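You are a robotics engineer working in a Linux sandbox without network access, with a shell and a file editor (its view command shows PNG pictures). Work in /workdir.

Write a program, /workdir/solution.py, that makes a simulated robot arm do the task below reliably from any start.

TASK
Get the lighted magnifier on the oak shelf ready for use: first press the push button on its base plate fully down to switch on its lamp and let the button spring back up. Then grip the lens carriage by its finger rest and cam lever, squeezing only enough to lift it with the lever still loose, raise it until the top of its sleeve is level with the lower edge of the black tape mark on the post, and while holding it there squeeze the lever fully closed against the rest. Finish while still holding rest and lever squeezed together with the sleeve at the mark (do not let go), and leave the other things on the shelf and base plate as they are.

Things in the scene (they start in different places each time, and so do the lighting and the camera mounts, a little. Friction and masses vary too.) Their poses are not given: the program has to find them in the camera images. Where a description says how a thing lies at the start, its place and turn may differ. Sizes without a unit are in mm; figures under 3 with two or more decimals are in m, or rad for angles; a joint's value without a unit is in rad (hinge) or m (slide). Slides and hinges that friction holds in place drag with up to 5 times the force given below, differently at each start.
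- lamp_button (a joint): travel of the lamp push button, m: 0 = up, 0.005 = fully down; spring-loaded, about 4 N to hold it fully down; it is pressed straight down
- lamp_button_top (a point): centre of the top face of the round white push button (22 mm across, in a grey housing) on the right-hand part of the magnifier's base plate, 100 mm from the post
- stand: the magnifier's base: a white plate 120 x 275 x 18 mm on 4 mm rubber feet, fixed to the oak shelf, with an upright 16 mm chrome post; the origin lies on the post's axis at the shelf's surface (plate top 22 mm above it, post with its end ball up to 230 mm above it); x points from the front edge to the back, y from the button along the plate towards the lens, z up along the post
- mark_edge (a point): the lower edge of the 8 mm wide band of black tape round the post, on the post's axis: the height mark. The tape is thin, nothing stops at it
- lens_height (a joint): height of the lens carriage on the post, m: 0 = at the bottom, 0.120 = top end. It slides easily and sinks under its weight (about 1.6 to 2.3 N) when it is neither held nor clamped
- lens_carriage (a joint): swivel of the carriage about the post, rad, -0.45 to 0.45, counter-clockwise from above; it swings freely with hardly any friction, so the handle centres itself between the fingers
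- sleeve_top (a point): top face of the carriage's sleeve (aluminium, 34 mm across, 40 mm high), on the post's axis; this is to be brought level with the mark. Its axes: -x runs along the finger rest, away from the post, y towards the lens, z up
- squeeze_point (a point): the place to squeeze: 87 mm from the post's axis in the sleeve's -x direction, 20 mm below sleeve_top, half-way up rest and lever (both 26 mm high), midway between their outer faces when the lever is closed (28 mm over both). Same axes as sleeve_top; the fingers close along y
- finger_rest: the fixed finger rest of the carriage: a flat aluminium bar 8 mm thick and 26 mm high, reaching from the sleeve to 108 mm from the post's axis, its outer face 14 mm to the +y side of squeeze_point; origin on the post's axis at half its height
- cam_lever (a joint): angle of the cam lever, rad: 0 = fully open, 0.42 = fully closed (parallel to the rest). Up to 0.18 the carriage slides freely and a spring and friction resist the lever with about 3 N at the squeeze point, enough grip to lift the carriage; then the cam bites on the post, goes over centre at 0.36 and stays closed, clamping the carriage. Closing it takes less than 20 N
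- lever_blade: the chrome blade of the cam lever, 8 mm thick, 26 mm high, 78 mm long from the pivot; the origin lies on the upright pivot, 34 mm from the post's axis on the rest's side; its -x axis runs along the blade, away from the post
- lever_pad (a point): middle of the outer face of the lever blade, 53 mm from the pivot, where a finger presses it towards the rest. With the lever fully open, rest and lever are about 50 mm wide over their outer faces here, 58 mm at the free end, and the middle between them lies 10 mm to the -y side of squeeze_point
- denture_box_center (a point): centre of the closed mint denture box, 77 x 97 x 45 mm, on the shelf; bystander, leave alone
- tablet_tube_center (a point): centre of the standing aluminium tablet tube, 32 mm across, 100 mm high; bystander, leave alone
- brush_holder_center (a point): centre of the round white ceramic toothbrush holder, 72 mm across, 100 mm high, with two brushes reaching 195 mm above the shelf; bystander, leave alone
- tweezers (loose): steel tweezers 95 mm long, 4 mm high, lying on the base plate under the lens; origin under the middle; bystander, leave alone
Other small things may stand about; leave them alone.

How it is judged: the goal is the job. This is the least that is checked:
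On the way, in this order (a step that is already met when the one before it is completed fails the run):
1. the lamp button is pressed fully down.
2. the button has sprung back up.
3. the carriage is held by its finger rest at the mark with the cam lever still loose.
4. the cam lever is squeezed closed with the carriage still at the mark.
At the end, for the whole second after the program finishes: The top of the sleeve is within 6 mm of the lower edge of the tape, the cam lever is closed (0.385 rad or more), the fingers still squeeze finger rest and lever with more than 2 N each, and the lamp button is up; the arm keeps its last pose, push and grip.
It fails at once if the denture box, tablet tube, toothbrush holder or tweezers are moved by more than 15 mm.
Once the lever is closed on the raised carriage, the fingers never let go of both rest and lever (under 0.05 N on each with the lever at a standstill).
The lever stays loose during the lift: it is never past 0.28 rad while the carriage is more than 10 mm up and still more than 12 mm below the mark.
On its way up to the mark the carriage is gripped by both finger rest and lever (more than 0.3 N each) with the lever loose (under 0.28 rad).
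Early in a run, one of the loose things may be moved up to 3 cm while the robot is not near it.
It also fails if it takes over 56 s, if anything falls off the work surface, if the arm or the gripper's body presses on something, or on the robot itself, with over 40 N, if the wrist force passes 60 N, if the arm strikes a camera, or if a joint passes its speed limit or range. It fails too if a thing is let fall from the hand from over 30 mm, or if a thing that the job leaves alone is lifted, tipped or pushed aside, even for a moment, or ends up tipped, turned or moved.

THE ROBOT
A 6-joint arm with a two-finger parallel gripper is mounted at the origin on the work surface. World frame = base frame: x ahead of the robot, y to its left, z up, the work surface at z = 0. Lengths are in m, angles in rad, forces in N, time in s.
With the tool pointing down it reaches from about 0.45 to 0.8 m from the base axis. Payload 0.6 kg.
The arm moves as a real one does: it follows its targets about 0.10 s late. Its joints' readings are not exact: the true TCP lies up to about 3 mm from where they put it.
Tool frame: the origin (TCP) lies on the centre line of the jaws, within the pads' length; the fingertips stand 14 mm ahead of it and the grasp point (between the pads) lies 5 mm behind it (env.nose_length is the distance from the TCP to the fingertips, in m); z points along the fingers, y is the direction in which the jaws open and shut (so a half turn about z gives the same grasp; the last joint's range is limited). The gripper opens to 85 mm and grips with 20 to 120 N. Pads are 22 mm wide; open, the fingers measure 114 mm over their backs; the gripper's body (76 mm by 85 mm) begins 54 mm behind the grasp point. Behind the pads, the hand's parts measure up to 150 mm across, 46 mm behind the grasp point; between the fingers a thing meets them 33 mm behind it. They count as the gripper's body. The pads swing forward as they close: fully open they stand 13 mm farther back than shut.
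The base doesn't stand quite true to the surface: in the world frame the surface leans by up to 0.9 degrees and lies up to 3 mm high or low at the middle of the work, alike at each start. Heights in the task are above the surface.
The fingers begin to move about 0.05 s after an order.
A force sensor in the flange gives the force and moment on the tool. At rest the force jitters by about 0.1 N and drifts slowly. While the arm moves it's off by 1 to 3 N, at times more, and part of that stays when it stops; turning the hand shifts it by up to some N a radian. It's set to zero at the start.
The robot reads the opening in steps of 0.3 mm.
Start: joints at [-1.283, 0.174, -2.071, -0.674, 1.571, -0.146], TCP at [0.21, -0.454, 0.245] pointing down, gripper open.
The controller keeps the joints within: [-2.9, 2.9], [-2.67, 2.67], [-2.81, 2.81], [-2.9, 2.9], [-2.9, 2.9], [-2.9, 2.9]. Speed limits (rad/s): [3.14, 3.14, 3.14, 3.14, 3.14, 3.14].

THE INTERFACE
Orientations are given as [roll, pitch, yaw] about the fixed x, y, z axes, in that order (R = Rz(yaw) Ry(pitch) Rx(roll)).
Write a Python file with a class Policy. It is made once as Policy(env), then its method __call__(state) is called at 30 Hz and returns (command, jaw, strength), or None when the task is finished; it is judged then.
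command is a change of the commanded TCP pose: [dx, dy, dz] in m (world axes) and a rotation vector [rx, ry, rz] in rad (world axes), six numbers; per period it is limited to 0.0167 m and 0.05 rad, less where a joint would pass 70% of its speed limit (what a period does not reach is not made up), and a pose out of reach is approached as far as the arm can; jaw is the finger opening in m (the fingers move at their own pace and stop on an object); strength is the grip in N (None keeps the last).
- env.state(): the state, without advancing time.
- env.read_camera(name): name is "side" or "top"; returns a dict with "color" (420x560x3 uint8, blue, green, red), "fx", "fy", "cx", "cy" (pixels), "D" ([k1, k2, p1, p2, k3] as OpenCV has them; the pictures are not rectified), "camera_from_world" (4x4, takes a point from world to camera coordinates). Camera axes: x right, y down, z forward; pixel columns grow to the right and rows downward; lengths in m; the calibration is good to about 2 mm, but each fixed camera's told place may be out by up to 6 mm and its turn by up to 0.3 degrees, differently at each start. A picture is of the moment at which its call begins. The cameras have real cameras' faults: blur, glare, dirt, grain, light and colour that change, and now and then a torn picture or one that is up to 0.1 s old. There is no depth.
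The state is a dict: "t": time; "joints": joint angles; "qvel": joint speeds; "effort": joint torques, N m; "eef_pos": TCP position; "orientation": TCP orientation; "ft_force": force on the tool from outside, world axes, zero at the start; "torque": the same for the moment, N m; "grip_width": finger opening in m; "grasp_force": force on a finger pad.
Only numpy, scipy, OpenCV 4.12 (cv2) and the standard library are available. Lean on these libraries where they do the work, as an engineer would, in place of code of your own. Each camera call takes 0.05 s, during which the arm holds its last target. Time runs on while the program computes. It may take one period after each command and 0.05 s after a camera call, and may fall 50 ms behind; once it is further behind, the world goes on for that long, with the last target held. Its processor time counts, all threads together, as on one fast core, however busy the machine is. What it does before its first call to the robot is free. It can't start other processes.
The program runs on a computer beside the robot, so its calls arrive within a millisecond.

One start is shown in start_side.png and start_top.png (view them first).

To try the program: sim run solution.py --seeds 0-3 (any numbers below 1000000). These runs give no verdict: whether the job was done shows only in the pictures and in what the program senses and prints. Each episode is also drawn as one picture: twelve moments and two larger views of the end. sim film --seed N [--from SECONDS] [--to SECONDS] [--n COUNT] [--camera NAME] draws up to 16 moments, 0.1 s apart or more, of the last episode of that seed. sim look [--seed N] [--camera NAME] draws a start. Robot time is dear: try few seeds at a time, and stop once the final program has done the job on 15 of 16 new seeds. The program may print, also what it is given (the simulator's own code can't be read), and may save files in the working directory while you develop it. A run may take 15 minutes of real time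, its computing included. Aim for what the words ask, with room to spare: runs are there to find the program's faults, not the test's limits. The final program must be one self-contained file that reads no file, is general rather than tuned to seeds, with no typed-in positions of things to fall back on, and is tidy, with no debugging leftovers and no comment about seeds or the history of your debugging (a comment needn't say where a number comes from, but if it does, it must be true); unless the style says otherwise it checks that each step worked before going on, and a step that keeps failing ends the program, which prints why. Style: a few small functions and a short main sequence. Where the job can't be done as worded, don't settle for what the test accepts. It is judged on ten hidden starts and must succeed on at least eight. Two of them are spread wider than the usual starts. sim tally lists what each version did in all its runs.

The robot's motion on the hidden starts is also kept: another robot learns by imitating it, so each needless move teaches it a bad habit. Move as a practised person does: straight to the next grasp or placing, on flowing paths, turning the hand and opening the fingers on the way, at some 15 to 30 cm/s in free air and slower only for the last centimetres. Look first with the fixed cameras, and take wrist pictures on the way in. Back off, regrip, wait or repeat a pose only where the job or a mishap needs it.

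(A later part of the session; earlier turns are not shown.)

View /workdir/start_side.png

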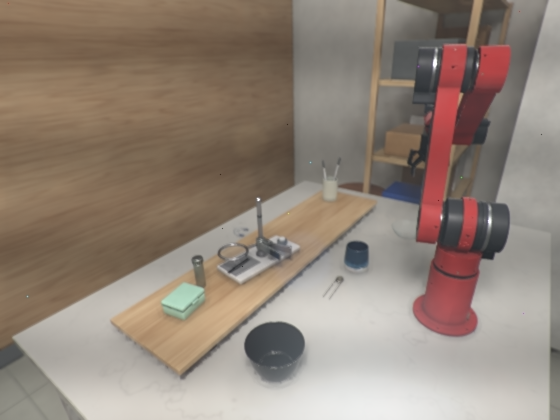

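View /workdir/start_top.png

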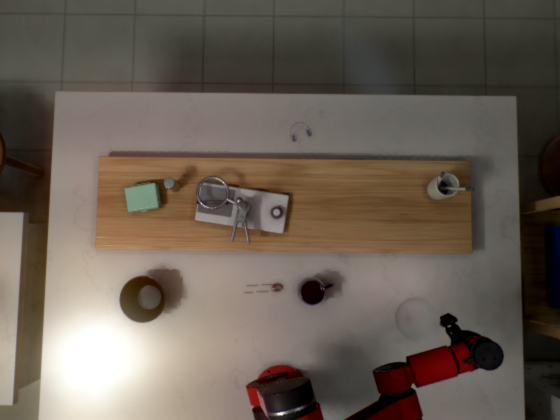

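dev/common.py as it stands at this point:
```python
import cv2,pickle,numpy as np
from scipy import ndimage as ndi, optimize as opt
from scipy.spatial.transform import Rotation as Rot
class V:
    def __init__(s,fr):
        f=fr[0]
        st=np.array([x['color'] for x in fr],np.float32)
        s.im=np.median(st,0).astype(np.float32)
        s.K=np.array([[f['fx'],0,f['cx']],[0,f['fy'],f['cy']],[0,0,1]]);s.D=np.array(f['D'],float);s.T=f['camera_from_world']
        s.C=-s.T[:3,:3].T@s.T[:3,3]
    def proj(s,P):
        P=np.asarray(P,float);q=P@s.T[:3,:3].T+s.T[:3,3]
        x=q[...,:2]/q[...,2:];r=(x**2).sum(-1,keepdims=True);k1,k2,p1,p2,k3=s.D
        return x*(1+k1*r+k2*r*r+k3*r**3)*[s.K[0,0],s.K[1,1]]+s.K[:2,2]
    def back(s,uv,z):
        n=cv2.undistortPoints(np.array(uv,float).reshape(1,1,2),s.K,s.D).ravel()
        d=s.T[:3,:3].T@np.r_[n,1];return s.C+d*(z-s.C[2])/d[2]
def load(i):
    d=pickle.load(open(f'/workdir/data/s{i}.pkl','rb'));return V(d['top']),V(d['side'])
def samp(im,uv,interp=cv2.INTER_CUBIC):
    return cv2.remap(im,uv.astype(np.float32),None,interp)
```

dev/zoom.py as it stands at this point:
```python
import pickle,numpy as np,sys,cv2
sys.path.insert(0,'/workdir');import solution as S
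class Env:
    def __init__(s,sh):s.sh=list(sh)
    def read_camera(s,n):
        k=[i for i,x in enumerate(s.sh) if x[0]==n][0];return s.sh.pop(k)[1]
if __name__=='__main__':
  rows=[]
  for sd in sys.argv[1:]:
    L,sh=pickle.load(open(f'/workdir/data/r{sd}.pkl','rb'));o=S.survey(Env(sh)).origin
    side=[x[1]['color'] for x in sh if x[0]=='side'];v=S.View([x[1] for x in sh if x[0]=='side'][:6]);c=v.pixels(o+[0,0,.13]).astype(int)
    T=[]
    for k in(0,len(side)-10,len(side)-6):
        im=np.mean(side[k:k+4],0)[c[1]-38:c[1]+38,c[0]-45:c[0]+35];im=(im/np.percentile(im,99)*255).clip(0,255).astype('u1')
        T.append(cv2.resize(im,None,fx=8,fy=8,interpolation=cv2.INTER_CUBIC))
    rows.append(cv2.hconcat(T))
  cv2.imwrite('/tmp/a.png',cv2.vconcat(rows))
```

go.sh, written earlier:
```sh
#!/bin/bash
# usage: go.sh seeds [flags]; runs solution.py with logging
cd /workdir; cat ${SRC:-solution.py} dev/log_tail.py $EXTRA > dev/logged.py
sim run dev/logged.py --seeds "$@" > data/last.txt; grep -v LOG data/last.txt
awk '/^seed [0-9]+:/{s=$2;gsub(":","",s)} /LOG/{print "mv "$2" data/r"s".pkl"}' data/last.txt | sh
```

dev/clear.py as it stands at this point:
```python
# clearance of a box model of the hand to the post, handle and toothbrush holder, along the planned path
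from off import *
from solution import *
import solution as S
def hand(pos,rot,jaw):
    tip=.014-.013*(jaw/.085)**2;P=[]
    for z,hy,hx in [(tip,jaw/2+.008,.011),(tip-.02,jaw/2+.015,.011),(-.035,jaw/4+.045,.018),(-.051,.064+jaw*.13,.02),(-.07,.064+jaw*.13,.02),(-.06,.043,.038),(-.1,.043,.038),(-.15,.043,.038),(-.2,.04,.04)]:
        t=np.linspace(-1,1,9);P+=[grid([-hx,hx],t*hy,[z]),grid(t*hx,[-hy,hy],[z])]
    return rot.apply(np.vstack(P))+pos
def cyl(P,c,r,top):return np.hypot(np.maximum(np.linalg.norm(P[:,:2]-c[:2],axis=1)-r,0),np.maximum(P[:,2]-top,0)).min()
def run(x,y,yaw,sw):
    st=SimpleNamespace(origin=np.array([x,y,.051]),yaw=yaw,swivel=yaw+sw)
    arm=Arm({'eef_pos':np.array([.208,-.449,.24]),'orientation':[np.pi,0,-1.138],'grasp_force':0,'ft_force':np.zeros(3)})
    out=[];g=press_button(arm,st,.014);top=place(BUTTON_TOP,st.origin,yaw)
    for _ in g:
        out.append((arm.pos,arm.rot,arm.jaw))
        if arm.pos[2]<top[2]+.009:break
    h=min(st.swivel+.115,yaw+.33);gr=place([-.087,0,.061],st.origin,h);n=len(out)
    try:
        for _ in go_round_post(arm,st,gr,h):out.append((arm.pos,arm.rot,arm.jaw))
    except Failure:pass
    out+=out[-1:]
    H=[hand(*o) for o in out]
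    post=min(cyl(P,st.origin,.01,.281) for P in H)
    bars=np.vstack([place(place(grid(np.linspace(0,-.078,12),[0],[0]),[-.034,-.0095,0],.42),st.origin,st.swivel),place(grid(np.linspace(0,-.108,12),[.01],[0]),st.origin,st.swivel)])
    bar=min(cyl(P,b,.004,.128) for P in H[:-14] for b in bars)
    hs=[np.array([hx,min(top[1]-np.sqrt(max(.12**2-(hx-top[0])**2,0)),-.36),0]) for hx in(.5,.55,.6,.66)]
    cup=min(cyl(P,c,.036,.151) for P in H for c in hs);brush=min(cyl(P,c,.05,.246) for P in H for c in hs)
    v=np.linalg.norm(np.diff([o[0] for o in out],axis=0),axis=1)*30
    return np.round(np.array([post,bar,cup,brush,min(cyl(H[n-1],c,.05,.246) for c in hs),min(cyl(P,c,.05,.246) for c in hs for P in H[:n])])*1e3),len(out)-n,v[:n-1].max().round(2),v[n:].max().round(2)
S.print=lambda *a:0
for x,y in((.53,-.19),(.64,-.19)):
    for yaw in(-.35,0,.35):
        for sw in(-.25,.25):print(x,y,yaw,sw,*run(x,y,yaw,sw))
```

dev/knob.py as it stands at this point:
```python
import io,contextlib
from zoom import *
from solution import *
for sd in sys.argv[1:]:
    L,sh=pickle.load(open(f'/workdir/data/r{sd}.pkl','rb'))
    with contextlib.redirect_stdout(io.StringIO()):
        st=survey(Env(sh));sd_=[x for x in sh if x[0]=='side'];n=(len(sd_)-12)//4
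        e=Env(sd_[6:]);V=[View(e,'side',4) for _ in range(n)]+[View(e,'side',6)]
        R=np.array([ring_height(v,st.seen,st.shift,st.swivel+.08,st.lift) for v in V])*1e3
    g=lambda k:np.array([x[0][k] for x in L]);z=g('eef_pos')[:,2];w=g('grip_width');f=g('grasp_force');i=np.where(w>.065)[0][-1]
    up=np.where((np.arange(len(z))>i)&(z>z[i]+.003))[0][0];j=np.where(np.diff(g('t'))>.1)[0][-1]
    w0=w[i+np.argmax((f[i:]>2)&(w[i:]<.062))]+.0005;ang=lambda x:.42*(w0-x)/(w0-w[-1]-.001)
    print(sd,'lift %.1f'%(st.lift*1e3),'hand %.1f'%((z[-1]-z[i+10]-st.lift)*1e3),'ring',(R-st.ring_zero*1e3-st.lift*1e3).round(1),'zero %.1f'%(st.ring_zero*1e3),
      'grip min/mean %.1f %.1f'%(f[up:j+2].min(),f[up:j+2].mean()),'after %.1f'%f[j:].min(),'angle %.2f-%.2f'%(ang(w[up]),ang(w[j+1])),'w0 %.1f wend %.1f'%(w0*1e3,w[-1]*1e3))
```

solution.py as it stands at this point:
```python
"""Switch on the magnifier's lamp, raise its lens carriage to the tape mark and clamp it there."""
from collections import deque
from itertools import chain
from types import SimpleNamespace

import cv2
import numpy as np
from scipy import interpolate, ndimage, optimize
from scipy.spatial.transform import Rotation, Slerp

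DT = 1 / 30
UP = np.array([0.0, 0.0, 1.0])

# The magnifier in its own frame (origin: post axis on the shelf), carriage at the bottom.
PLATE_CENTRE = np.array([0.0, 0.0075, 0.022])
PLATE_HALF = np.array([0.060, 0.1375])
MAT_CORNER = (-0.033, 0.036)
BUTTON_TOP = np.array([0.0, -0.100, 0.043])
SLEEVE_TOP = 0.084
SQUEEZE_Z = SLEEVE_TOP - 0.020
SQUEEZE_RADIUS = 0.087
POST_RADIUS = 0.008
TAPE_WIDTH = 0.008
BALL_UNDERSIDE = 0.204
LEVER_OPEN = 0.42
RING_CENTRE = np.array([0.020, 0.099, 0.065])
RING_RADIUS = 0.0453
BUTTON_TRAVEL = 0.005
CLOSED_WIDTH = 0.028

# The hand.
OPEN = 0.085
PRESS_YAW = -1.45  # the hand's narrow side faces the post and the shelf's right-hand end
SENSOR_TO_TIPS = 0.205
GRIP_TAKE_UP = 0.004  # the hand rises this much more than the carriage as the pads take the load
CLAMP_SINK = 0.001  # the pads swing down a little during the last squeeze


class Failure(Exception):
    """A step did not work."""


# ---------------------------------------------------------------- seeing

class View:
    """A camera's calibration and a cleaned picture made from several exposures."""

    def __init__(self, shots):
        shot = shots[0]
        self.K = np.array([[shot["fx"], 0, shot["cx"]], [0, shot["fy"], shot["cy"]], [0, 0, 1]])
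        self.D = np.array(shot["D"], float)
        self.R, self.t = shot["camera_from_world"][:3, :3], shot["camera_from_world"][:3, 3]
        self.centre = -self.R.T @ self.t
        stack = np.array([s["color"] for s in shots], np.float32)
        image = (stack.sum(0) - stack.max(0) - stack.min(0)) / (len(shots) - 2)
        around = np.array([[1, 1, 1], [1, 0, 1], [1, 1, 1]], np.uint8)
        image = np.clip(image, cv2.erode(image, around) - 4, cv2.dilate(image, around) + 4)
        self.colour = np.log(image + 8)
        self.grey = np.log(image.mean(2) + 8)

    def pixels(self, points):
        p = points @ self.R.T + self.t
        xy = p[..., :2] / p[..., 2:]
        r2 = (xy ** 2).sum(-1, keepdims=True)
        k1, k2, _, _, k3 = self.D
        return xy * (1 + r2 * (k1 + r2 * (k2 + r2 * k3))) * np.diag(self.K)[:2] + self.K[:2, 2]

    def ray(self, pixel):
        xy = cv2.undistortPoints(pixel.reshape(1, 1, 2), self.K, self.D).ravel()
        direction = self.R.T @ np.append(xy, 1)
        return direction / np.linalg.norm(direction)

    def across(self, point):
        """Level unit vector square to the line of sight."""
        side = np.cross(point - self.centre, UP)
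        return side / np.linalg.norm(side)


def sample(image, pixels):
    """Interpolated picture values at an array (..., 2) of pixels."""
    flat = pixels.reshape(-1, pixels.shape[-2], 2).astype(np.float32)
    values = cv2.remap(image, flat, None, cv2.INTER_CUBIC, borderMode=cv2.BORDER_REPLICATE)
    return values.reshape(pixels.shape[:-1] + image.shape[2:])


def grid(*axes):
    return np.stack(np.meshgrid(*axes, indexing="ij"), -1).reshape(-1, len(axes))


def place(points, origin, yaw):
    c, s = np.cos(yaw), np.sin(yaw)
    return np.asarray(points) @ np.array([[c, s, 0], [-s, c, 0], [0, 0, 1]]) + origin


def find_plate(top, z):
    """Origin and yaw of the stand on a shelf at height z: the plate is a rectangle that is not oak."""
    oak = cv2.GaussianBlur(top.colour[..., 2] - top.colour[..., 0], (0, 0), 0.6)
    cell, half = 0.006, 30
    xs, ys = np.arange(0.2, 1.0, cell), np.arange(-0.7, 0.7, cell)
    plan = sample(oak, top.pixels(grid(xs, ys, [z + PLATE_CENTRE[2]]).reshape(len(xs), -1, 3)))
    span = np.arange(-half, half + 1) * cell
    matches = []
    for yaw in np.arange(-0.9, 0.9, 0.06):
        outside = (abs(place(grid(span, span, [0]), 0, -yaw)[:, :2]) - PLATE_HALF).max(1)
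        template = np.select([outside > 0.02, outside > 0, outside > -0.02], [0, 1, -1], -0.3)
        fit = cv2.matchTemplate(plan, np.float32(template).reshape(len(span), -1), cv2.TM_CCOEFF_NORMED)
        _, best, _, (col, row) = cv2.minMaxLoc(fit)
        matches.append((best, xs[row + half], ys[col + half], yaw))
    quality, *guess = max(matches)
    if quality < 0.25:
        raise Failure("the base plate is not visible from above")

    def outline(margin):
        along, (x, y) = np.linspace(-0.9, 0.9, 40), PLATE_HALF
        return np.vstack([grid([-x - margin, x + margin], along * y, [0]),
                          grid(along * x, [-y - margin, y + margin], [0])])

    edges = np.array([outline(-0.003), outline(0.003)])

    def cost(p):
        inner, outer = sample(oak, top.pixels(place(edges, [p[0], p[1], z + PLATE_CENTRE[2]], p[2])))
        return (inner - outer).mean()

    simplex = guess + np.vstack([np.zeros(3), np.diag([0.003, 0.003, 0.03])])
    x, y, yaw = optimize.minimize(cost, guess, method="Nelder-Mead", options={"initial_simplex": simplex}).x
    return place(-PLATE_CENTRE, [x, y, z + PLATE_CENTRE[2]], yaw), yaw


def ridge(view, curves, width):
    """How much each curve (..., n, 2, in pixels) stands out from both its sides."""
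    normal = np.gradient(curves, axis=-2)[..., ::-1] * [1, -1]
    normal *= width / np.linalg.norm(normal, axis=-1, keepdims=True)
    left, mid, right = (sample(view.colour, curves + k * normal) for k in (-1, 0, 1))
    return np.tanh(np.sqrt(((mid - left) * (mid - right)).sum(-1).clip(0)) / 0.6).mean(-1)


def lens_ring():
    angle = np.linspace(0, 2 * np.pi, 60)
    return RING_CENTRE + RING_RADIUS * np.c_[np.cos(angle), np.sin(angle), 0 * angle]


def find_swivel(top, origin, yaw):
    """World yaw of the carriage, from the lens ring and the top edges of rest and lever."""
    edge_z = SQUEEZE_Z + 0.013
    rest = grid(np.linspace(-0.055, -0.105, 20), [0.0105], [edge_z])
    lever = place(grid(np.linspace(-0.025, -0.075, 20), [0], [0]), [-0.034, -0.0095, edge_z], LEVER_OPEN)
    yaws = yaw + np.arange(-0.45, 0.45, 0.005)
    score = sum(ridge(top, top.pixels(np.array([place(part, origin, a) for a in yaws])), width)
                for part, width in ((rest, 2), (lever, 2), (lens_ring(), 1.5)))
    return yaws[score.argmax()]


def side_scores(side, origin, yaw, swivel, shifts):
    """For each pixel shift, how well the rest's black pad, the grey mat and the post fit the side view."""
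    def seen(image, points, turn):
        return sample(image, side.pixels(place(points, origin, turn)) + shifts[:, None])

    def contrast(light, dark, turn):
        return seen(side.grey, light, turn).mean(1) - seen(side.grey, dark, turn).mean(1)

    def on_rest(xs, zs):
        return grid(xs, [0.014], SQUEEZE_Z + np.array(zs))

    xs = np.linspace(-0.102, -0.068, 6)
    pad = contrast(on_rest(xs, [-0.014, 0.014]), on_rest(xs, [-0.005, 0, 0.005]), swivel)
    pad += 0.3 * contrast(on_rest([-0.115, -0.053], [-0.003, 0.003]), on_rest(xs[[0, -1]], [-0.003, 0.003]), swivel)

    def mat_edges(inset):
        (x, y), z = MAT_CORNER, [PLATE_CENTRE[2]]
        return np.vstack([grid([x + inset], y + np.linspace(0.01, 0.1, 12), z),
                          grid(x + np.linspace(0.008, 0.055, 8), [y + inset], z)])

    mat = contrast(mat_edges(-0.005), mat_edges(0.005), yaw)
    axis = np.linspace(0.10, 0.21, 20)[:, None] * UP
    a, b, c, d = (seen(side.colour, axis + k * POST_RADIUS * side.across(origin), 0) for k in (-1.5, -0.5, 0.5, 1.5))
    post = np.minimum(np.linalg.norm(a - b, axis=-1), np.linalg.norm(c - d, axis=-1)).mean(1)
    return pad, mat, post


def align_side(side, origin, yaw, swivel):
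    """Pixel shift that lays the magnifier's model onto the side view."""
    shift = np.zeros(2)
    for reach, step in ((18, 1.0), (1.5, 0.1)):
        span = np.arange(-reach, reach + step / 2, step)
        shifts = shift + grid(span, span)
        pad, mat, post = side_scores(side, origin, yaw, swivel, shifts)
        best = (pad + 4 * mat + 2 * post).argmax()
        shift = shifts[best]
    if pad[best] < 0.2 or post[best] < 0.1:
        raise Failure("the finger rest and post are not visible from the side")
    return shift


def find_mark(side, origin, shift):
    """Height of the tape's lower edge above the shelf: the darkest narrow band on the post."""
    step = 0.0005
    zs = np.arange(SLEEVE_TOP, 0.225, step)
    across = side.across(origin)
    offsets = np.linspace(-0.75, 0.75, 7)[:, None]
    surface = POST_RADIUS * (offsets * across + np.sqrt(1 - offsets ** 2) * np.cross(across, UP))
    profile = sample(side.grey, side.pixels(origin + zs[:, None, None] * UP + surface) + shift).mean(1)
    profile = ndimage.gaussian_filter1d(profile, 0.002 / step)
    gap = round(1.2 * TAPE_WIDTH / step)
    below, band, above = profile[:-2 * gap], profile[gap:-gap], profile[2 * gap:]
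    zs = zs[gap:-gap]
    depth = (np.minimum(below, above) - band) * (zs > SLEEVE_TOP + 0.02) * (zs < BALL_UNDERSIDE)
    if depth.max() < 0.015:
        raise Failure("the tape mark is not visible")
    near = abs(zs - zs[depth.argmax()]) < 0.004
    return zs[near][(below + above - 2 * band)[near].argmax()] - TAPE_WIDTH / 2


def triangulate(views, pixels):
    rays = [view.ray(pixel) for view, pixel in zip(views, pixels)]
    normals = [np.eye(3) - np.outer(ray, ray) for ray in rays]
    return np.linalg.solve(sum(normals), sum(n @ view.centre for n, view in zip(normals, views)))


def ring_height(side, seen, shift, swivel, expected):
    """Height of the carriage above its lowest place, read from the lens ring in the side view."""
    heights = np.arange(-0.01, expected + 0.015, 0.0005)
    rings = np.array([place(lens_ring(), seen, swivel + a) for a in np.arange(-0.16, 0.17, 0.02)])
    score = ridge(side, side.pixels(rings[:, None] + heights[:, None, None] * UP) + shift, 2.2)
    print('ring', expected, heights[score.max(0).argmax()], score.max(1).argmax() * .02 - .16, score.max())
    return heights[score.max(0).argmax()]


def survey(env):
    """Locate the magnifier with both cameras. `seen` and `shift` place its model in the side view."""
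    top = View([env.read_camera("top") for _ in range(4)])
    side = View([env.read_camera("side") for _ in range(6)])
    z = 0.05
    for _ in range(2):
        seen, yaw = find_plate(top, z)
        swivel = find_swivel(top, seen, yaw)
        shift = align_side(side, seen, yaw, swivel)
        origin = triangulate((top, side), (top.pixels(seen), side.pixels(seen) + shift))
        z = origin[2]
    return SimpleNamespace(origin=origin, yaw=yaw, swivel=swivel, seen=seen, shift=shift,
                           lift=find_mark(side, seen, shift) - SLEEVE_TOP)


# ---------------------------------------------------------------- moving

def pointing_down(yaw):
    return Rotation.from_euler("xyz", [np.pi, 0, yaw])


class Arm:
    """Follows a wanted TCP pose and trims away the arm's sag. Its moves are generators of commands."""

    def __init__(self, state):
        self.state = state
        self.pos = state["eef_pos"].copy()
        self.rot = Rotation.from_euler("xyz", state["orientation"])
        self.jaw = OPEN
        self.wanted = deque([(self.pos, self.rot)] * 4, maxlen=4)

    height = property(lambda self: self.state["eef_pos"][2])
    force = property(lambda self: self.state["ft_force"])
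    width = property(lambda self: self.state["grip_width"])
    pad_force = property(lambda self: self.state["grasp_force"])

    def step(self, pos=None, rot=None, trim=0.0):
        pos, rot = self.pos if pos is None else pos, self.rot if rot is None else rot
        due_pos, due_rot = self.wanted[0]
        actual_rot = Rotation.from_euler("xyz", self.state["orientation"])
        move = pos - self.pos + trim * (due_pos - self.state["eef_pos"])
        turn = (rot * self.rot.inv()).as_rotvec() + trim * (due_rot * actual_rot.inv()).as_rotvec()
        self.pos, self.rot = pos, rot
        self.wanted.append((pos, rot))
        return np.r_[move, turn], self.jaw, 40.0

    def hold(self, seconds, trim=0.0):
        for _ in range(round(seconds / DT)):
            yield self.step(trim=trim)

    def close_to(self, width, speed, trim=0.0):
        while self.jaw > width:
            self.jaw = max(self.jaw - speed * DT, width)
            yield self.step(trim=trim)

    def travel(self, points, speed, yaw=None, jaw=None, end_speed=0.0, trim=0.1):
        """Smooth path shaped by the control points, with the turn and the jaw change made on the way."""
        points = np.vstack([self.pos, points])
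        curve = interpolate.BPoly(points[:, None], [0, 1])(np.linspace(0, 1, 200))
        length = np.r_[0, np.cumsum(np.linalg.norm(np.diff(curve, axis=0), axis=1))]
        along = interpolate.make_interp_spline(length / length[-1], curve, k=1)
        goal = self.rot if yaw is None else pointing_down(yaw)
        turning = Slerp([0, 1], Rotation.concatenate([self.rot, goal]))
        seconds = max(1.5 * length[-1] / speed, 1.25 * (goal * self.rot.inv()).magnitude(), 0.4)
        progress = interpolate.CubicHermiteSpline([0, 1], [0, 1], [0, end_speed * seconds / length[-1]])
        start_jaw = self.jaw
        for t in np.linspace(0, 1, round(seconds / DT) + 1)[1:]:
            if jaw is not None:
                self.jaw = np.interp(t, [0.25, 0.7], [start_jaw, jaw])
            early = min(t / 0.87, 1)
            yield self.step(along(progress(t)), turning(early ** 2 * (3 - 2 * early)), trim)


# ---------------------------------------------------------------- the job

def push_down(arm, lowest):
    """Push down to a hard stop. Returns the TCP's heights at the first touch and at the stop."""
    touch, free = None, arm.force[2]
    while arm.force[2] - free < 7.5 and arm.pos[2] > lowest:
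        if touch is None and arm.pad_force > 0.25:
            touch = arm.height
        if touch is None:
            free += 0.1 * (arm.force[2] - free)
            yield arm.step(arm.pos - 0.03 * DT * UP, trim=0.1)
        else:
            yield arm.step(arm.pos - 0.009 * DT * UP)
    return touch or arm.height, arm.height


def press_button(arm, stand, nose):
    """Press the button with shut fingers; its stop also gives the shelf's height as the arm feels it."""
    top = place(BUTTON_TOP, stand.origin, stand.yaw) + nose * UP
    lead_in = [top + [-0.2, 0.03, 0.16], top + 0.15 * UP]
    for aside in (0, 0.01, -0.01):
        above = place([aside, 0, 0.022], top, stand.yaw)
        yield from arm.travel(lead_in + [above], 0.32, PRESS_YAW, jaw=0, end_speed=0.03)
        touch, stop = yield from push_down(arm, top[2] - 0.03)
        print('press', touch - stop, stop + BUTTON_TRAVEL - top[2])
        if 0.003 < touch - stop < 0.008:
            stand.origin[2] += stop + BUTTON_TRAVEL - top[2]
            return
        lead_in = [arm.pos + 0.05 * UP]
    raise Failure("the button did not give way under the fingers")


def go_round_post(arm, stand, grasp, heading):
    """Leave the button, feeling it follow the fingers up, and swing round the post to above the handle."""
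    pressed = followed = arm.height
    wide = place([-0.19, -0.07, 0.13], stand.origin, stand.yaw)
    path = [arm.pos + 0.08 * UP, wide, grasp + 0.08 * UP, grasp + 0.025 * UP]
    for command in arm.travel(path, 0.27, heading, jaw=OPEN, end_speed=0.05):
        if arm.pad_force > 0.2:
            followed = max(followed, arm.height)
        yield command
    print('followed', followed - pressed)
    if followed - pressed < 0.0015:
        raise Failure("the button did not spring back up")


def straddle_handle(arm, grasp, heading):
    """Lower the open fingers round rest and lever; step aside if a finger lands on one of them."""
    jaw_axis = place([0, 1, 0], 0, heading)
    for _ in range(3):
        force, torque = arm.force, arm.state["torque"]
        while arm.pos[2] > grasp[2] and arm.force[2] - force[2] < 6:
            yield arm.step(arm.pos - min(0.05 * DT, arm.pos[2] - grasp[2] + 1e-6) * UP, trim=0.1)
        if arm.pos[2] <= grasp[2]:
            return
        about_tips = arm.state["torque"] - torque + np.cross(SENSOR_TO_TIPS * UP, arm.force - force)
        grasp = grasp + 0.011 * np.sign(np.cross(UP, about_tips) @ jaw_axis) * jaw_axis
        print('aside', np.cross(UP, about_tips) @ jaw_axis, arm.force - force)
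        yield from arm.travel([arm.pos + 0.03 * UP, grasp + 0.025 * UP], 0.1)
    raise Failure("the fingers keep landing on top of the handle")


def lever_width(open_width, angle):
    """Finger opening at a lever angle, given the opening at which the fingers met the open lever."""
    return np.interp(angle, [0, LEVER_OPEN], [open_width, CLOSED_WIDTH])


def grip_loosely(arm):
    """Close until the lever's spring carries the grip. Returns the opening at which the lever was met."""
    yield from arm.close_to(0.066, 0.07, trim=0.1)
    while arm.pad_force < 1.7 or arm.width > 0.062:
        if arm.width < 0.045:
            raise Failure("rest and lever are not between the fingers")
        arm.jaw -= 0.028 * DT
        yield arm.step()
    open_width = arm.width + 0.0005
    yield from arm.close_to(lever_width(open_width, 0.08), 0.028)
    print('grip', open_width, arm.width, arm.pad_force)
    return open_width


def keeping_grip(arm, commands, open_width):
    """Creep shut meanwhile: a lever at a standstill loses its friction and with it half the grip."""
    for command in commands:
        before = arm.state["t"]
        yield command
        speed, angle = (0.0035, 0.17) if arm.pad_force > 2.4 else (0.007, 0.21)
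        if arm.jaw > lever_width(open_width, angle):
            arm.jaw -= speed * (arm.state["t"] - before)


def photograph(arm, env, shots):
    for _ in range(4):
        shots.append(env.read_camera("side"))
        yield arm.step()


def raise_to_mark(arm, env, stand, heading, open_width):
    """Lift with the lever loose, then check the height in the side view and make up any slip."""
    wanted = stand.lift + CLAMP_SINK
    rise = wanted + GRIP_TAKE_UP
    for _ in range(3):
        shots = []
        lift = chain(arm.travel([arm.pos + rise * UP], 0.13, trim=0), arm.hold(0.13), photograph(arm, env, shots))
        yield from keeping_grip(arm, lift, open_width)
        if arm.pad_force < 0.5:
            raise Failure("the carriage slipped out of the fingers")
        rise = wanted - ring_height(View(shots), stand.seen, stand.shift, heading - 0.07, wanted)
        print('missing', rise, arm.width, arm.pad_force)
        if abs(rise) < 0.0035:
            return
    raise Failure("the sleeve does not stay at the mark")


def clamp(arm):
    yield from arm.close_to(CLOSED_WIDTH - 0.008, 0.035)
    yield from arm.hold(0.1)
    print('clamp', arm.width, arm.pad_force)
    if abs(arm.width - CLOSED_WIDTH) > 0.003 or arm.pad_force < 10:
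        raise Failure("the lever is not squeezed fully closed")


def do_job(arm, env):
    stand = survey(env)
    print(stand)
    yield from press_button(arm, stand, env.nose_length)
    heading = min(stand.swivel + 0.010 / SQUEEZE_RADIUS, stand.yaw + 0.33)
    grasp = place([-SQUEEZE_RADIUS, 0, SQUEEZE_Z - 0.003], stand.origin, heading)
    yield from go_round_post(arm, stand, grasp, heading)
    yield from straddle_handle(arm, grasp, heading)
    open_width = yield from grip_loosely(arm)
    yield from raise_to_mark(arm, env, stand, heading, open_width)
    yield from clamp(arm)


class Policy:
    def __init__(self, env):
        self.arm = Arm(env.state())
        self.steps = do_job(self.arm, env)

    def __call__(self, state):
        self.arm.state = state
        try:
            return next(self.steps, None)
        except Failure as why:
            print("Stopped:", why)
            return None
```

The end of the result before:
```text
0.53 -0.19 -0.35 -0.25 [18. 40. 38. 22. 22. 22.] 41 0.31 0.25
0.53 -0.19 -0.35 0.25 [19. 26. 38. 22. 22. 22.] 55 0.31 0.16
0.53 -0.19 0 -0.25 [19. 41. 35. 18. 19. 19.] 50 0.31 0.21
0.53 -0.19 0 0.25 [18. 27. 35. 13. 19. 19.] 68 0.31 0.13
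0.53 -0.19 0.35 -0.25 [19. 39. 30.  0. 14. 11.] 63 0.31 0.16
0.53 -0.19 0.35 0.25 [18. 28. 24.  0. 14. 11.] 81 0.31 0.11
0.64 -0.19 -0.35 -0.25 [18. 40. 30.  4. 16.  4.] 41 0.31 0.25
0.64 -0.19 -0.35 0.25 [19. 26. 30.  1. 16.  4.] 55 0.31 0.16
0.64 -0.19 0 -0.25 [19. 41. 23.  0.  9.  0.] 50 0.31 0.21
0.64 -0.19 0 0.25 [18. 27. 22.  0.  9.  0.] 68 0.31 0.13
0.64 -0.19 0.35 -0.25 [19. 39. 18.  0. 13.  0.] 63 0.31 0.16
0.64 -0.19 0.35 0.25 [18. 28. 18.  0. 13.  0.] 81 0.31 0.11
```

```bash
cd /workdir/dev; cat > holder.py <<'E'
from common import *
c=[(346,88),(824,90),(1266,72),(1757,58),(367,225),(804,250),(1304,266),(1756,257),(365,430),(816,373),(1293,387),(1756,428),(354,542),(815,540),(1276,531),(1752,541),(356,742),(825,728),(1291,724),(1733,742),(350,879),(816,869),(1297,885),(1751,867),(371,1057),(825,1047),(1275,1030),(1766,1019)]
P=np.load('poses.npy');H=[];D=[]
for i,(x,y) in enumerate(c):
    t,_=load(i);h=t.back((x%460+60,y%160+130),.14)[:2];p=P[i];b=p[:2]+.1075*np.array([np.sin(p[3]),-np.cos(p[3])]);H.append(h);D.append(np.linalg.norm(h-b))
H=np.array(H);print(H.min(0),H.max(0),np.sort(D).round(3),np.sort(H[:,1]).round(2))
E
python3 holder.py
python3 - <<'E'
s=open('clear.py').read()
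s=s.replace("t=np.linspace(-1,1,9);P+=[grid([-hx,hx],t*hy,[z]),grid(t*hx,[-hy,hy],[z])]","t=np.linspace(-1,1,9);a=np.linspace(0,6.28,36);P+=[grid([-hx,hx],t*hy,[z]),grid(t*hx,[-hy,hy],[z])] if hx<.03 else [np.c_[hx*np.cos(a),hy*np.sin(a),0*a+z]]")
s=s.replace("-.36),0]) for hx in(.5,.55,.6,.66)","-.37),0]) for hx in(.51,.55,.6,.66)")
open('clear.py','w').write(s)
E
python3 clear.py
```

```text
[ 0.48358791 -0.48205722] [ 0.65334197 -0.35876196] [0.122 0.126 0.164 0.206 0.227 0.246 0.25  0.255 0.256 0.266 0.291 0.306
 0.311 0.314 0.32  0.321 0.321 0.341 0.383 0.389 0.425 0.429 0.429 0.435
 0.443 0.472 0.537 0.559] [-0.48 -0.47 -0.45 -0.44 -0.44 -0.44 -0.43 -0.43 -0.43 -0.42 -0.42 -0.42
 -0.41 -0.41 -0.41 -0.4  -0.4  -0.4  -0.39 -0.39 -0.39 -0.39 -0.39 -0.38
 -0.38 -0.37 -0.36 -0.36]
0.53 -0.19 -0.35 -0.25 [18. 40. 47. 31. 31. 31.] 41 0.31 0.25
0.53 -0.19 -0.35 0.25 [19. 26. 47. 31. 31. 31.] 55 0.31 0.16
0.53 -0.19 0 -0.25 [19. 41. 46. 31. 31. 31.] 50 0.31 0.21
0.53 -0.19 0 0.25 [18. 27. 46. 22. 31. 31.] 68 0.31 0.13
0.53 -0.19 0.35 -0.25 [19. 39. 37.  0. 30. 26.] 63 0.31 0.16
0.53 -0.19 0.35 0.25 [18. 28. 30.  0. 30. 26.] 81 0.31 0.11
0.64 -0.19 -0.35 -0.25 [18. 40. 32. 10. 18. 10.] 41 0.31 0.25
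0.64 -0.19 -0.35 0.25 [19. 26. 31.  3. 18. 10.] 55 0.31 0.16
0.64 -0.19 0 -0.25 [19. 41. 24.  0. 10.  4.] 50 0.31 0.21
0.64 -0.19 0 0.25 [18. 27. 23.  0. 10.  4.] 68 0.31 0.13
0.64 -0.19 0.35 -0.25 [19. 39. 24.  0. 18.  5.] 63 0.31 0.16
0.64 -0.19 0.35 0.25 [18. 28. 18.  0. 18.  5.] 81 0.31 0.11
```

```bash
cd /workdir/dev; cat > clear2.py <<'E'
src=open('clear.py').read();exec(src[:src.index('for x,y in((')])
import inspect
base=inspect.getsource(S.go_round_post)
for w in ('place([-0.19, -0.07, 0.13], stand.origin, stand.yaw)','place([-0.22, -0.07, 0.12], stand.origin, stand.yaw)','place([-0.22, -0.05, 0.12], stand.origin, stand.yaw)','place([-0.21, -0.07, 0.12], stand.origin, 0)','place([-0.21, -0.09, 0.12], stand.origin, 0)'):
    exec(base.replace('place([-0.19, -0.07, 0.13], stand.origin, stand.yaw)',w),S.__dict__);go_round_post=S.go_round_post
    R=np.array([run(x,-.17,yaw,sw)[0] for x in(.53,.6) for yaw in(-.3,0,.3) for sw in(-.2,.2)]);print(w,R.min(0),R.mean(0).round())
E
python3 clear2.py
```

```text
place([-0.19, -0.07, 0.13], stand.origin, stand.yaw) [18. 27. 30.  0. 27. 24.] [18. 34. 40. 13. 30. 28.]
place([-0.22, -0.07, 0.12], stand.origin, stand.yaw) [20. 23. 27.  0. 27. 24.] [21. 30. 40. 13. 30. 28.]
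place([-0.22, -0.05, 0.12], stand.origin, stand.yaw) [17. 22. 32.  0. 27. 24.] [17. 28. 41. 14. 30. 28.]
place([-0.21, -0.07, 0.12], stand.origin, 0) [ 9. 20. 37.  0. 27. 24.] [19. 30. 41. 13. 30. 28.]
place([-0.21, -0.09, 0.12], stand.origin, 0) [14. 21. 36.  0. 27. 24.] [23. 32. 41. 12. 30. 28.]
```

```bash
cd /workdir; python3 - <<'E'
import re
s=open('solution.py').read()
s=re.sub(r"\n +print\('[^\n]*","",s).replace("    print(stand)\n","")
s=s.replace("[-0.19, -0.07, 0.13]","[-0.21, -0.06, 0.125]")
a=s.index('    def pixels');b=s.index('    def ray')
s=s[:a]+'''    def pixels(self, points):
        found, _ = cv2.projectPoints(points.reshape(-1, 3), self.R, self.t, self.K, self.D)
        return found.reshape(points.shape[:-1] + (2,))

'''+s[b:]
a=s.index('def ring_height');b=s.index('# ---------------------------------------------------------------- moving')
s=s[:a]+'''def height_error(side, stand, swivel):
    """How far the sleeve's top is above the mark, read from the lens ring; None if the ring is indistinct."""
    errors = np.linspace(-0.025, 0.015, 81)
    rings = np.array([place(lens_ring(), stand.seen, swivel + a) for a in np.linspace(-0.2, 0.2, 21)])
    low, high = (side.pixels(rings + (stand.lift + e) * UP) + stand.shift for e in errors[[0, -1]])
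    score = ridge(side, np.linspace(low, high, len(errors)), 2.2).max(1)
    error = errors[score.argmax()]
    return error if score.max() > 1.3 * score[abs(errors - error) > 0.008].max() else None


def locate(top, side):
    """The magnifier's pose and the lift to the mark. `seen` and `shift` place its model in the side view."""
    z = 0.05  # only starts the search: the shelf's height is triangulated
    for _ in range(2):
        seen, yaw = find_plate(top, z)
        swivel = find_swivel(top, seen, yaw)
        shift = align_side(side, seen, yaw, swivel)
        origin = triangulate((top, side), (top.pixels(seen), side.pixels(seen) + shift))
        z = origin[2]
    lift = find_mark(side, seen, shift) - SLEEVE_TOP
    return SimpleNamespace(origin=origin, yaw=yaw, swivel=swivel, seen=seen, shift=shift, lift=lift)


def survey(env):
    for tries_left in (2, 1, 0):
        tops, sides = zip(*[(env.read_camera("top"), env.read_camera("side")) for _ in range(6)])
        try:
            return locate(View(tops), View(sides))
        except Failure:
            if not tries_left:
                raise


'''+s[b:]
a=s.index('def raise_to_mark');b=s.index('def do_job')
s=s[:a]+'''def raise_to_mark(arm, env, stand, heading, open_width):
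    """Lift with the lever loose, then check the height in the side view and make up any slip."""
    rise = stand.lift + GRIP_TAKE_UP + CLAMP_SINK
    for _ in range(3):
        shots = []
        lift = arm.travel([arm.pos + rise * UP], 0.13, trim=0)
        yield from keeping_grip(arm, chain(lift, arm.hold(0.13), photograph(arm, env, shots)), open_width)
        if arm.pad_force < 0.5:
            raise Failure("the carriage slipped out of the fingers")
        error = height_error(View(shots), stand, heading - 0.07)
        if error is None or abs(error - CLAMP_SINK) < 0.0033:
            return
        rise = CLAMP_SINK - error
    raise Failure("the sleeve does not stay at the mark")


def clamp(arm, env, stand, heading):
    """Squeeze the lever shut and check lever, grip and height."""
    shots = []
    yield from arm.close_to(CLOSED_WIDTH - 0.008, 0.035)
    yield from photograph(arm, env, shots)
    if abs(arm.width - CLOSED_WIDTH) > 0.003 or arm.pad_force < 10:
        raise Failure("the lever is not squeezed fully closed")
    error = height_error(View(shots), stand, heading)
    if error is not None and abs(error) > 0.006:
        raise Failure(f"the sleeve is clamped {error * 1000:+.1f} mm from the mark")
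    height = "not confirmed by the camera" if error is None else f"{error * 1000:+.1f} mm from the mark"
    print(f"Done: lever closed at {arm.width * 1000:.1f} mm with {arm.pad_force:.0f} N, sleeve {height}.")


'''+s[b:]
s=s.replace("yield from clamp(arm)\n","yield from clamp(arm, env, stand, heading)\n")
open('solution.py','w').write(s)
E
cd dev; cat > ringm.py <<'E'
from zoom import *
import solution as S,inspect,time
src=inspect.getsource(S.height_error).replace("return error if","return np.round([error*1e3,score.max(),score.max()/score[abs(errors - error) > 0.008].max()],2) #");exec(src,S.__dict__)
for sd in (0,1,2,26,12,13,14,15,16,17,3):
    L,sh=pickle.load(open(f'/workdir/data/r{sd}.pkl','rb'));q=[x[1] for x in sh if x[0]=='side']
    t=time.process_time();st=S.locate(S.View([x[1] for x in sh if x[0]=='top']),S.View(q[:6]));t1=time.process_time()
    print(sd,S.height_error(S.View(q[6:10]),st,st.swivel+.045),S.height_error(S.View(q[-4:]),st,st.swivel+.115),round(t1-t,2),round((time.process_time()-t1)/2,3))
E
python3 ringm.py
```

```text
0 [-0.5   0.48  1.66] [-1.5   0.5   2.24] 0.73 0.102
1 [-3.    0.61  2.45] [-0.5   0.57  2.36] 0.64 0.095
2 [-1.5   0.5   2.36] [-3.    0.6   2.06] 0.58 0.057
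26 [-2.5   0.43  3.05] [0.5  0.44 2.24] 0.32 0.061
12 [0.   0.63 1.71] [0.   0.63 2.17] 0.33 0.06
13 [2.   0.48 1.77] [1.   0.5  1.86] 0.33 0.064
14 [-0.5   0.55  1.69] [-2.5   0.52  2.11] 0.34 0.067
15 [0.5  0.5  1.91] [-1.    0.52  2.46] 0.33 0.063
16 [1.   0.5  1.83] [1.   0.52 1.85] 0.37 0.056
17 [1.   0.57 2.79] [-0.5   0.56  2.19] 0.58 0.083
3 [-4.5   0.67  1.7 ] [-4.5   0.65  1.91] 0.3 0.064
```

```bash
cd /workdir; cat > dev/inj_tail.py <<'E'

_press, _round, _straddle, _push, _err = press_button, go_round_post, straddle_handle, push_down, height_error
def push_down(arm, lowest):
    r = yield from _push(arm, lowest); print('push travel', round(r[0]-r[1], 4)); return r
def height_error(*a):
    r = _err(*a); print('height', r); return r
def press_button(arm, stand, nose):
    stand.origin[0] += BX
    yield from _press(arm, stand, nose)
    stand.origin[0] -= BX
def go_round_post(arm, stand, grasp, heading):
    grasp += place([0, GY, 0], 0, heading)
    yield from _round(arm, stand, grasp, heading)
def straddle_handle(arm, grasp, heading):
    yield from _straddle(arm, grasp, heading); print('stepped', place(arm.pos - grasp, 0, -heading).round(4))
E
(cat dev/inj_tail.py; echo "BX,GY,GRIP_TAKE_UP=-0.021,0.020,-0.004") > dev/i1.py; (cat dev/inj_tail.py; echo "BX,GY=0.012,-0.020") > dev/i2.py
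EXTRA=dev/i1.py dev/go.sh 4; EXTRA=dev/i2.py dev/go.sh 6
```

```text
seed 4: ran (14.77 s)
  peaks (forces smoothed over 0.04 s; joint_speed as a share of its limit): {'wrist_N': 24.93, 'joint_speed': 0.37}
  printed:
    push travel 0.0003
    push travel 0.0046
    stepped [-0.    -0.011 -0.   ]
    height -0.005000000000000001
    height 0.0010000000000000009
    height -0.0005000000000000004
    Done: lever closed at 28.1 mm with 38 N, sleeve -0.5 mm from the mark.
seed 4 drawn, picture: /workdir/pics/film_45_4.png
1 run
seed 6: ran (12.36 s, 0.09 s of it while the program computed)
  peaks (forces smoothed over 0.04 s; joint_speed as a share of its limit): {'wrist_N': 20.23, 'joint_speed': 0.44}
  printed:
    push travel 0.0047
    stepped [-0.     0.011 -0.   ]
    height 0.0010000000000000009
    height -0.0005000000000000004
    Done: lever closed at 28.3 mm with 38 N, sleeve -0.5 mm from the mark.
seed 6 drawn, picture: /workdir/pics/film_46_6.png
1 run
```

```bash
cd /workdir; python3 - <<'E'
s=open('solution.py').read()
s=s.replace('''# The magnifier in its own frame (origin: post axis on the shelf), carriage at the bottom.''','''# The magnifier's shape in its own frame (origin: post axis on the shelf), carriage at the bottom.''')
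s=s.replace('''MAT_CORNER = (-0.033, 0.036)''','''MAT_CORNER = (-0.033, 0.036)  # front right corner of the grey mat under the lens''')
s=s.replace('''        around = np.array([[1, 1, 1], [1, 0, 1], [1, 1, 1]], np.uint8)
''','''        around = np.array([[1, 1, 1], [1, 0, 1], [1, 1, 1]], np.uint8)  # tames hot and dead pixels
''')
s=s.replace('''    heading = min(stand.swivel + 0.010 / SQUEEZE_RADIUS, stand.yaw + 0.33)
''','''    # Aim midway between rest and open lever, short of the end of the carriage's swivel.
    heading = min(stand.swivel + 0.010 / SQUEEZE_RADIUS, stand.yaw + 0.33)
''')
s=s.replace("return np.r_[move, turn], self.jaw, 40.0","return np.r_[move, turn], self.jaw, STRENGTH").replace("OPEN = 0.085\n","OPEN = 0.085\nSTRENGTH = 40.0\n")
s=s.replace('''    def hold(self, seconds, trim=0.0):
        for _ in range(round(seconds / DT)):
            yield self.step(trim=trim)''','''    def hold(self, seconds):
        for _ in range(round(seconds / DT)):
            yield self.step()''')
s=s.replace("self.wanted = deque([(self.pos, self.rot)] * 4, maxlen=4)","self.wanted = deque([(self.pos, self.rot)] * 4, maxlen=4)  # spans the arm's lag")
open('solution.py','w').write(s)
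E
sed -n '205,420p' solution.py; sim run solution.py --seeds 100-107
```

```text
    if depth.max() < 0.015:
        raise Failure("the tape mark is not visible")
    near = abs(zs - zs[depth.argmax()]) < 0.004
    return zs[near][(below + above - 2 * band)[near].argmax()] - TAPE_WIDTH / 2


def triangulate(views, pixels):
    rays = [view.ray(pixel) for view, pixel in zip(views, pixels)]
    normals = [np.eye(3) - np.outer(ray, ray) for ray in rays]
    return np.linalg.solve(sum(normals), sum(n @ view.centre for n, view in zip(normals, views)))


def height_error(side, stand, swivel):
    """How far the sleeve's top is above the mark, read from the lens ring; None if the ring is indistinct."""
    errors = np.linspace(-0.025, 0.015, 81)
    rings = np.array([place(lens_ring(), stand.seen, swivel + a) for a in np.linspace(-0.2, 0.2, 21)])
    low, high = (side.pixels(rings + (stand.lift + e) * UP) + stand.shift for e in errors[[0, -1]])
    score = ridge(side, np.linspace(low, high, len(errors)), 2.2).max(1)
    error = errors[score.argmax()]
    return error if score.max() > 1.3 * score[abs(errors - error) > 0.008].max() else None


def locate(top, side):
    """The magnifier's pose and the lift to the mark. `seen` and `shift` place its model in the side view."""
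    z = 0.05  # only starts the search: the shelf's height is triangulated
    for _ in range(2):
        seen, yaw = find_plate(top, z)
        swivel = find_swivel(top, seen, yaw)
        shift = align_side(side, seen, yaw, swivel)
        origin = triangulate((top, side), (top.pixels(seen), side.pixels(seen) + shift))
        z = origin[2]
    lift = find_mark(side, seen, shift) - SLEEVE_TOP
    return SimpleNamespace(origin=origin, yaw=yaw, swivel=swivel, seen=seen, shift=shift, lift=lift)


def survey(env):
    for tries_left in (2, 1, 0):
        tops, sides = zip(*[(env.read_camera("top"), env.read_camera("side")) for _ in range(6)])
        try:
            return locate(View(tops), View(sides))
        except Failure:
            if not tries_left:
                raise


# ---------------------------------------------------------------- moving

def pointing_down(yaw):
    return Rotation.from_euler("xyz", [np.pi, 0, yaw])


class Arm:
    """Follows a wanted TCP pose and trims away the arm's sag. Its moves are generators of commands."""

    def __init__(self, state):
        self.state = state
        self.pos = state["eef_pos"].copy()
        self.rot = Rotation.from_euler("xyz", state["orientation"])
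        self.jaw = OPEN
        self.wanted = deque([(self.pos, self.rot)] * 4, maxlen=4)  # spans the arm's lag

    height = property(lambda self: self.state["eef_pos"][2])
    force = property(lambda self: self.state["ft_force"])
    width = property(lambda self: self.state["grip_width"])
    pad_force = property(lambda self: self.state["grasp_force"])

    def step(self, pos=None, rot=None, trim=0.0):
        pos, rot = self.pos if pos is None else pos, self.rot if rot is None else rot
        due_pos, due_rot = self.wanted[0]
        actual_rot = Rotation.from_euler("xyz", self.state["orientation"])
        move = pos - self.pos + trim * (due_pos - self.state["eef_pos"])
        turn = (rot * self.rot.inv()).as_rotvec() + trim * (due_rot * actual_rot.inv()).as_rotvec()
        self.pos, self.rot = pos, rot
        self.wanted.append((pos, rot))
        return np.r_[move, turn], self.jaw, STRENGTH

    def hold(self, seconds):
        for _ in range(round(seconds / DT)):
            yield self.step()

    def close_to(self, width, speed, trim=0.0):
        while self.jaw > width:
            self.jaw = max(self.jaw - speed * DT, width)
            yield self.step(trim=trim)

    def travel(self, points, speed, yaw=None, jaw=None, end_speed=0.0, trim=0.1):
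        """Smooth path shaped by the control points, with the turn and the jaw change made on the way."""
        points = np.vstack([self.pos, points])
        curve = interpolate.BPoly(points[:, None], [0, 1])(np.linspace(0, 1, 200))
        length = np.r_[0, np.cumsum(np.linalg.norm(np.diff(curve, axis=0), axis=1))]
        along = interpolate.make_interp_spline(length / length[-1], curve, k=1)
        goal = self.rot if yaw is None else pointing_down(yaw)
        turning = Slerp([0, 1], Rotation.concatenate([self.rot, goal]))
        seconds = max(1.5 * length[-1] / speed, 1.25 * (goal * self.rot.inv()).magnitude(), 0.4)
        progress = interpolate.CubicHermiteSpline([0, 1], [0, 1], [0, end_speed * seconds / length[-1]])
        start_jaw = self.jaw
        for t in np.linspace(0, 1, round(seconds / DT) + 1)[1:]:
            if jaw is not None:
                self.jaw = np.interp(t, [0.25, 0.7], [start_jaw, jaw])
            early = min(t / 0.87, 1)
            yield self.step(along(progress(t)), turning(early ** 2 * (3 - 2 * early)), trim)


# ---------------------------------------------------------------- the job

def push_down(arm, lowest):
    """Push down to a hard stop. Returns the TCP's heights at the first touch and at the stop."""
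    touch, free = None, arm.force[2]
    while arm.force[2] - free < 7.5 and arm.pos[2] > lowest:
        if touch is None and arm.pad_force > 0.25:
            touch = arm.height
        if touch is None:
            free += 0.1 * (arm.force[2] - free)
            yield arm.step(arm.pos - 0.03 * DT * UP, trim=0.1)
        else:
            yield arm.step(arm.pos - 0.009 * DT * UP)
    return touch or arm.height, arm.height


def press_button(arm, stand, nose):
    """Press the button with shut fingers; its stop also gives the shelf's height as the arm feels it."""
    top = place(BUTTON_TOP, stand.origin, stand.yaw) + nose * UP
    lead_in = [top + [-0.2, 0.03, 0.16], top + 0.15 * UP]
    for aside in (0, 0.01, -0.01):
        above = place([aside, 0, 0.022], top, stand.yaw)
        yield from arm.travel(lead_in + [above], 0.32, PRESS_YAW, jaw=0, end_speed=0.03)
        touch, stop = yield from push_down(arm, top[2] - 0.03)
        if 0.003 < touch - stop < 0.008:
            stand.origin[2] += stop + BUTTON_TRAVEL - top[2]
            return
        lead_in = [arm.pos + 0.05 * UP]
    raise Failure("the button did not give way under the fingers")


def go_round_post(arm, stand, grasp, heading):
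    """Leave the button, feeling it follow the fingers up, and swing round the post to above the handle."""
    pressed = followed = arm.height
    wide = place([-0.21, -0.06, 0.125], stand.origin, stand.yaw)
    path = [arm.pos + 0.08 * UP, wide, grasp + 0.08 * UP, grasp + 0.025 * UP]
    for command in arm.travel(path, 0.27, heading, jaw=OPEN, end_speed=0.05):
        if arm.pad_force > 0.2:
            followed = max(followed, arm.height)
        yield command
    if followed - pressed < 0.0015:
        raise Failure("the button did not spring back up")


def straddle_handle(arm, grasp, heading):
    """Lower the open fingers round rest and lever; step aside if a finger lands on one of them."""
    jaw_axis = place([0, 1, 0], 0, heading)
    for _ in range(3):
        force, torque = arm.force, arm.state["torque"]
        while arm.pos[2] > grasp[2] and arm.force[2] - force[2] < 6:
            yield arm.step(arm.pos - min(0.05 * DT, arm.pos[2] - grasp[2] + 1e-6) * UP, trim=0.1)
        if arm.pos[2] <= grasp[2]:
            return
        about_tips = arm.state["torque"] - torque + np.cross(SENSOR_TO_TIPS * UP, arm.force - force)
        grasp = grasp + 0.011 * np.sign(np.cross(UP, about_tips) @ jaw_axis) * jaw_axis
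        yield from arm.travel([arm.pos + 0.03 * UP, grasp + 0.025 * UP], 0.1)
    raise Failure("the fingers keep landing on top of the handle")


def lever_width(open_width, angle):
    """Finger opening at a lever angle, given the opening at which the fingers met the open lever."""
    return np.interp(angle, [0, LEVER_OPEN], [open_width, CLOSED_WIDTH])


def grip_loosely(arm):
    """Close until the lever's spring carries the grip. Returns the opening at which the lever was met."""
    yield from arm.close_to(0.066, 0.07, trim=0.1)
    while arm.pad_force < 1.7 or arm.width > 0.062:
        if arm.width < 0.045:
            raise Failure("rest and lever are not between the fingers")
        arm.jaw -= 0.028 * DT
        yield arm.step()
    open_width = arm.width + 0.0005
    yield from arm.close_to(lever_width(open_width, 0.08), 0.028)
    return open_width


def keeping_grip(arm, commands, open_width):
    """Creep shut meanwhile: a lever at a standstill loses its friction and with it half the grip."""
    for command in commands:
        before = arm.state["t"]
        yield command
        speed, angle = (0.0035, 0.17) if arm.pad_force > 2.4 else (0.007, 0.21)
        if arm.jaw > lever_width(open_width, angle):
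            arm.jaw -= speed * (arm.state["t"] - before)


def photograph(arm, env, shots):
    for _ in range(4):
        shots.append(env.read_camera("side"))
        yield arm.step()


def raise_to_mark(arm, env, stand, heading, open_width):
    """Lift with the lever loose, then check the height in the side view and make up any slip."""
    rise = stand.lift + GRIP_TAKE_UP + CLAMP_SINK
    for _ in range(3):
        shots = []
        lift = arm.travel([arm.pos + rise * UP], 0.13, trim=0)
        yield from keeping_grip(arm, chain(lift, arm.hold(0.13), photograph(arm, env, shots)), open_width)
        if arm.pad_force < 0.5:
            raise Failure("the carriage slipped out of the fingers")
        error = height_error(View(shots), stand, heading - 0.07)
        if error is None or abs(error - CLAMP_SINK) < 0.0033:
            return
        rise = CLAMP_SINK - error
    raise Failure("the sleeve does not stay at the mark")


def clamp(arm, env, stand, heading):
    """Squeeze the lever shut and check lever, grip and height."""
    shots = []
    yield from arm.close_to(CLOSED_WIDTH - 0.008, 0.035)
seed 100: ran (11.25 s, 0.08 s of it while the program computed)
  peaks (forces smoothed over 0.04 s; joint_speed as a share of its limit): {'wrist_N': 14.48, 'joint_speed': 0.4}
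  printed:
    Done: lever closed at 27.2 mm with 39 N, sleeve +0.0 mm from the mark.
seed 101: ran (12.51 s, 0.11 s of it while the program computed)
  peaks (forces smoothed over 0.04 s; joint_speed as a share of its limit): {'wrist_N': 17.12, 'joint_speed': 0.43}
  printed:
    Done: lever closed at 26.4 mm with 39 N, sleeve -0.5 mm from the mark.
seed 102: ran (11.77 s, 0.07 s of it while the program computed)
  peaks (forces smoothed over 0.04 s; joint_speed as a share of its limit): {'wrist_N': 17.74, 'joint_speed': 0.43}
  printed:
    Done: lever closed at 26.7 mm with 40 N, sleeve +0.0 mm from the mark.
seed 103: ran (11.8 s)
  peaks (forces smoothed over 0.04 s; joint_speed as a share of its limit): {'wrist_N': 16.7, 'joint_speed': 0.46}
  printed:
    Done: lever closed at 28.6 mm with 38 N, sleeve +2.5 mm from the mark.
seed 104: ran (11.72 s, 0.12 s of it while the program computed)
  peaks (forces smoothed over 0.04 s; joint_speed as a share of its limit): {'wrist_N': 15.24, 'joint_speed': 0.41}
  printed:
    Done: lever closed at 26.4 mm with 39 N, sleeve -0.5 mm from the mark.
seed 105: ran (12.32 s, 0.09 s of it while the program computed)
  peaks (forces smoothed over 0.04 s; joint_speed as a share of its limit): {'wrist_N': 14.12, 'joint_speed': 0.41}
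  printed:
    Done: lever closed at 26.7 mm with 40 N, sleeve +0.0 mm from the mark.
seed 106: ran (11.17 s, 0.07 s of it while the program computed)
  peaks (forces smoothed over 0.04 s; joint_speed as a share of its limit): {'wrist_N': 14.31, 'joint_speed': 0.43}
  printed:
    Done: lever closed at 26.4 mm with 40 N, sleeve +1.0 mm from the mark.
seed 107: ran (11.86 s, 0.06 s of it while the program computed)
  peaks (forces smoothed over 0.04 s; joint_speed as a share of its limit): {'wrist_N': 15.54, 'joint_speed': 0.46}
  printed:
    Done: lever closed at 27.5 mm with 38 N, sleeve +0.0 mm from the mark.
seed 100 drawn, picture: /workdir/pics/film_54_100.png
seed 101 drawn, picture: /workdir/pics/film_54_101.png
seed 102 drawn, picture: /workdir/pics/film_54_102.png
seed 103 drawn, picture: /workdir/pics/film_54_103.png
seed 104 drawn, picture: /workdir/pics/film_54_104.png
seed 105 drawn, picture: /workdir/pics/film_54_105.png
seed 106 drawn, picture: /workdir/pics/film_54_106.png
seed 107 drawn, picture: /workdir/pics/film_54_107.png
8 run
```

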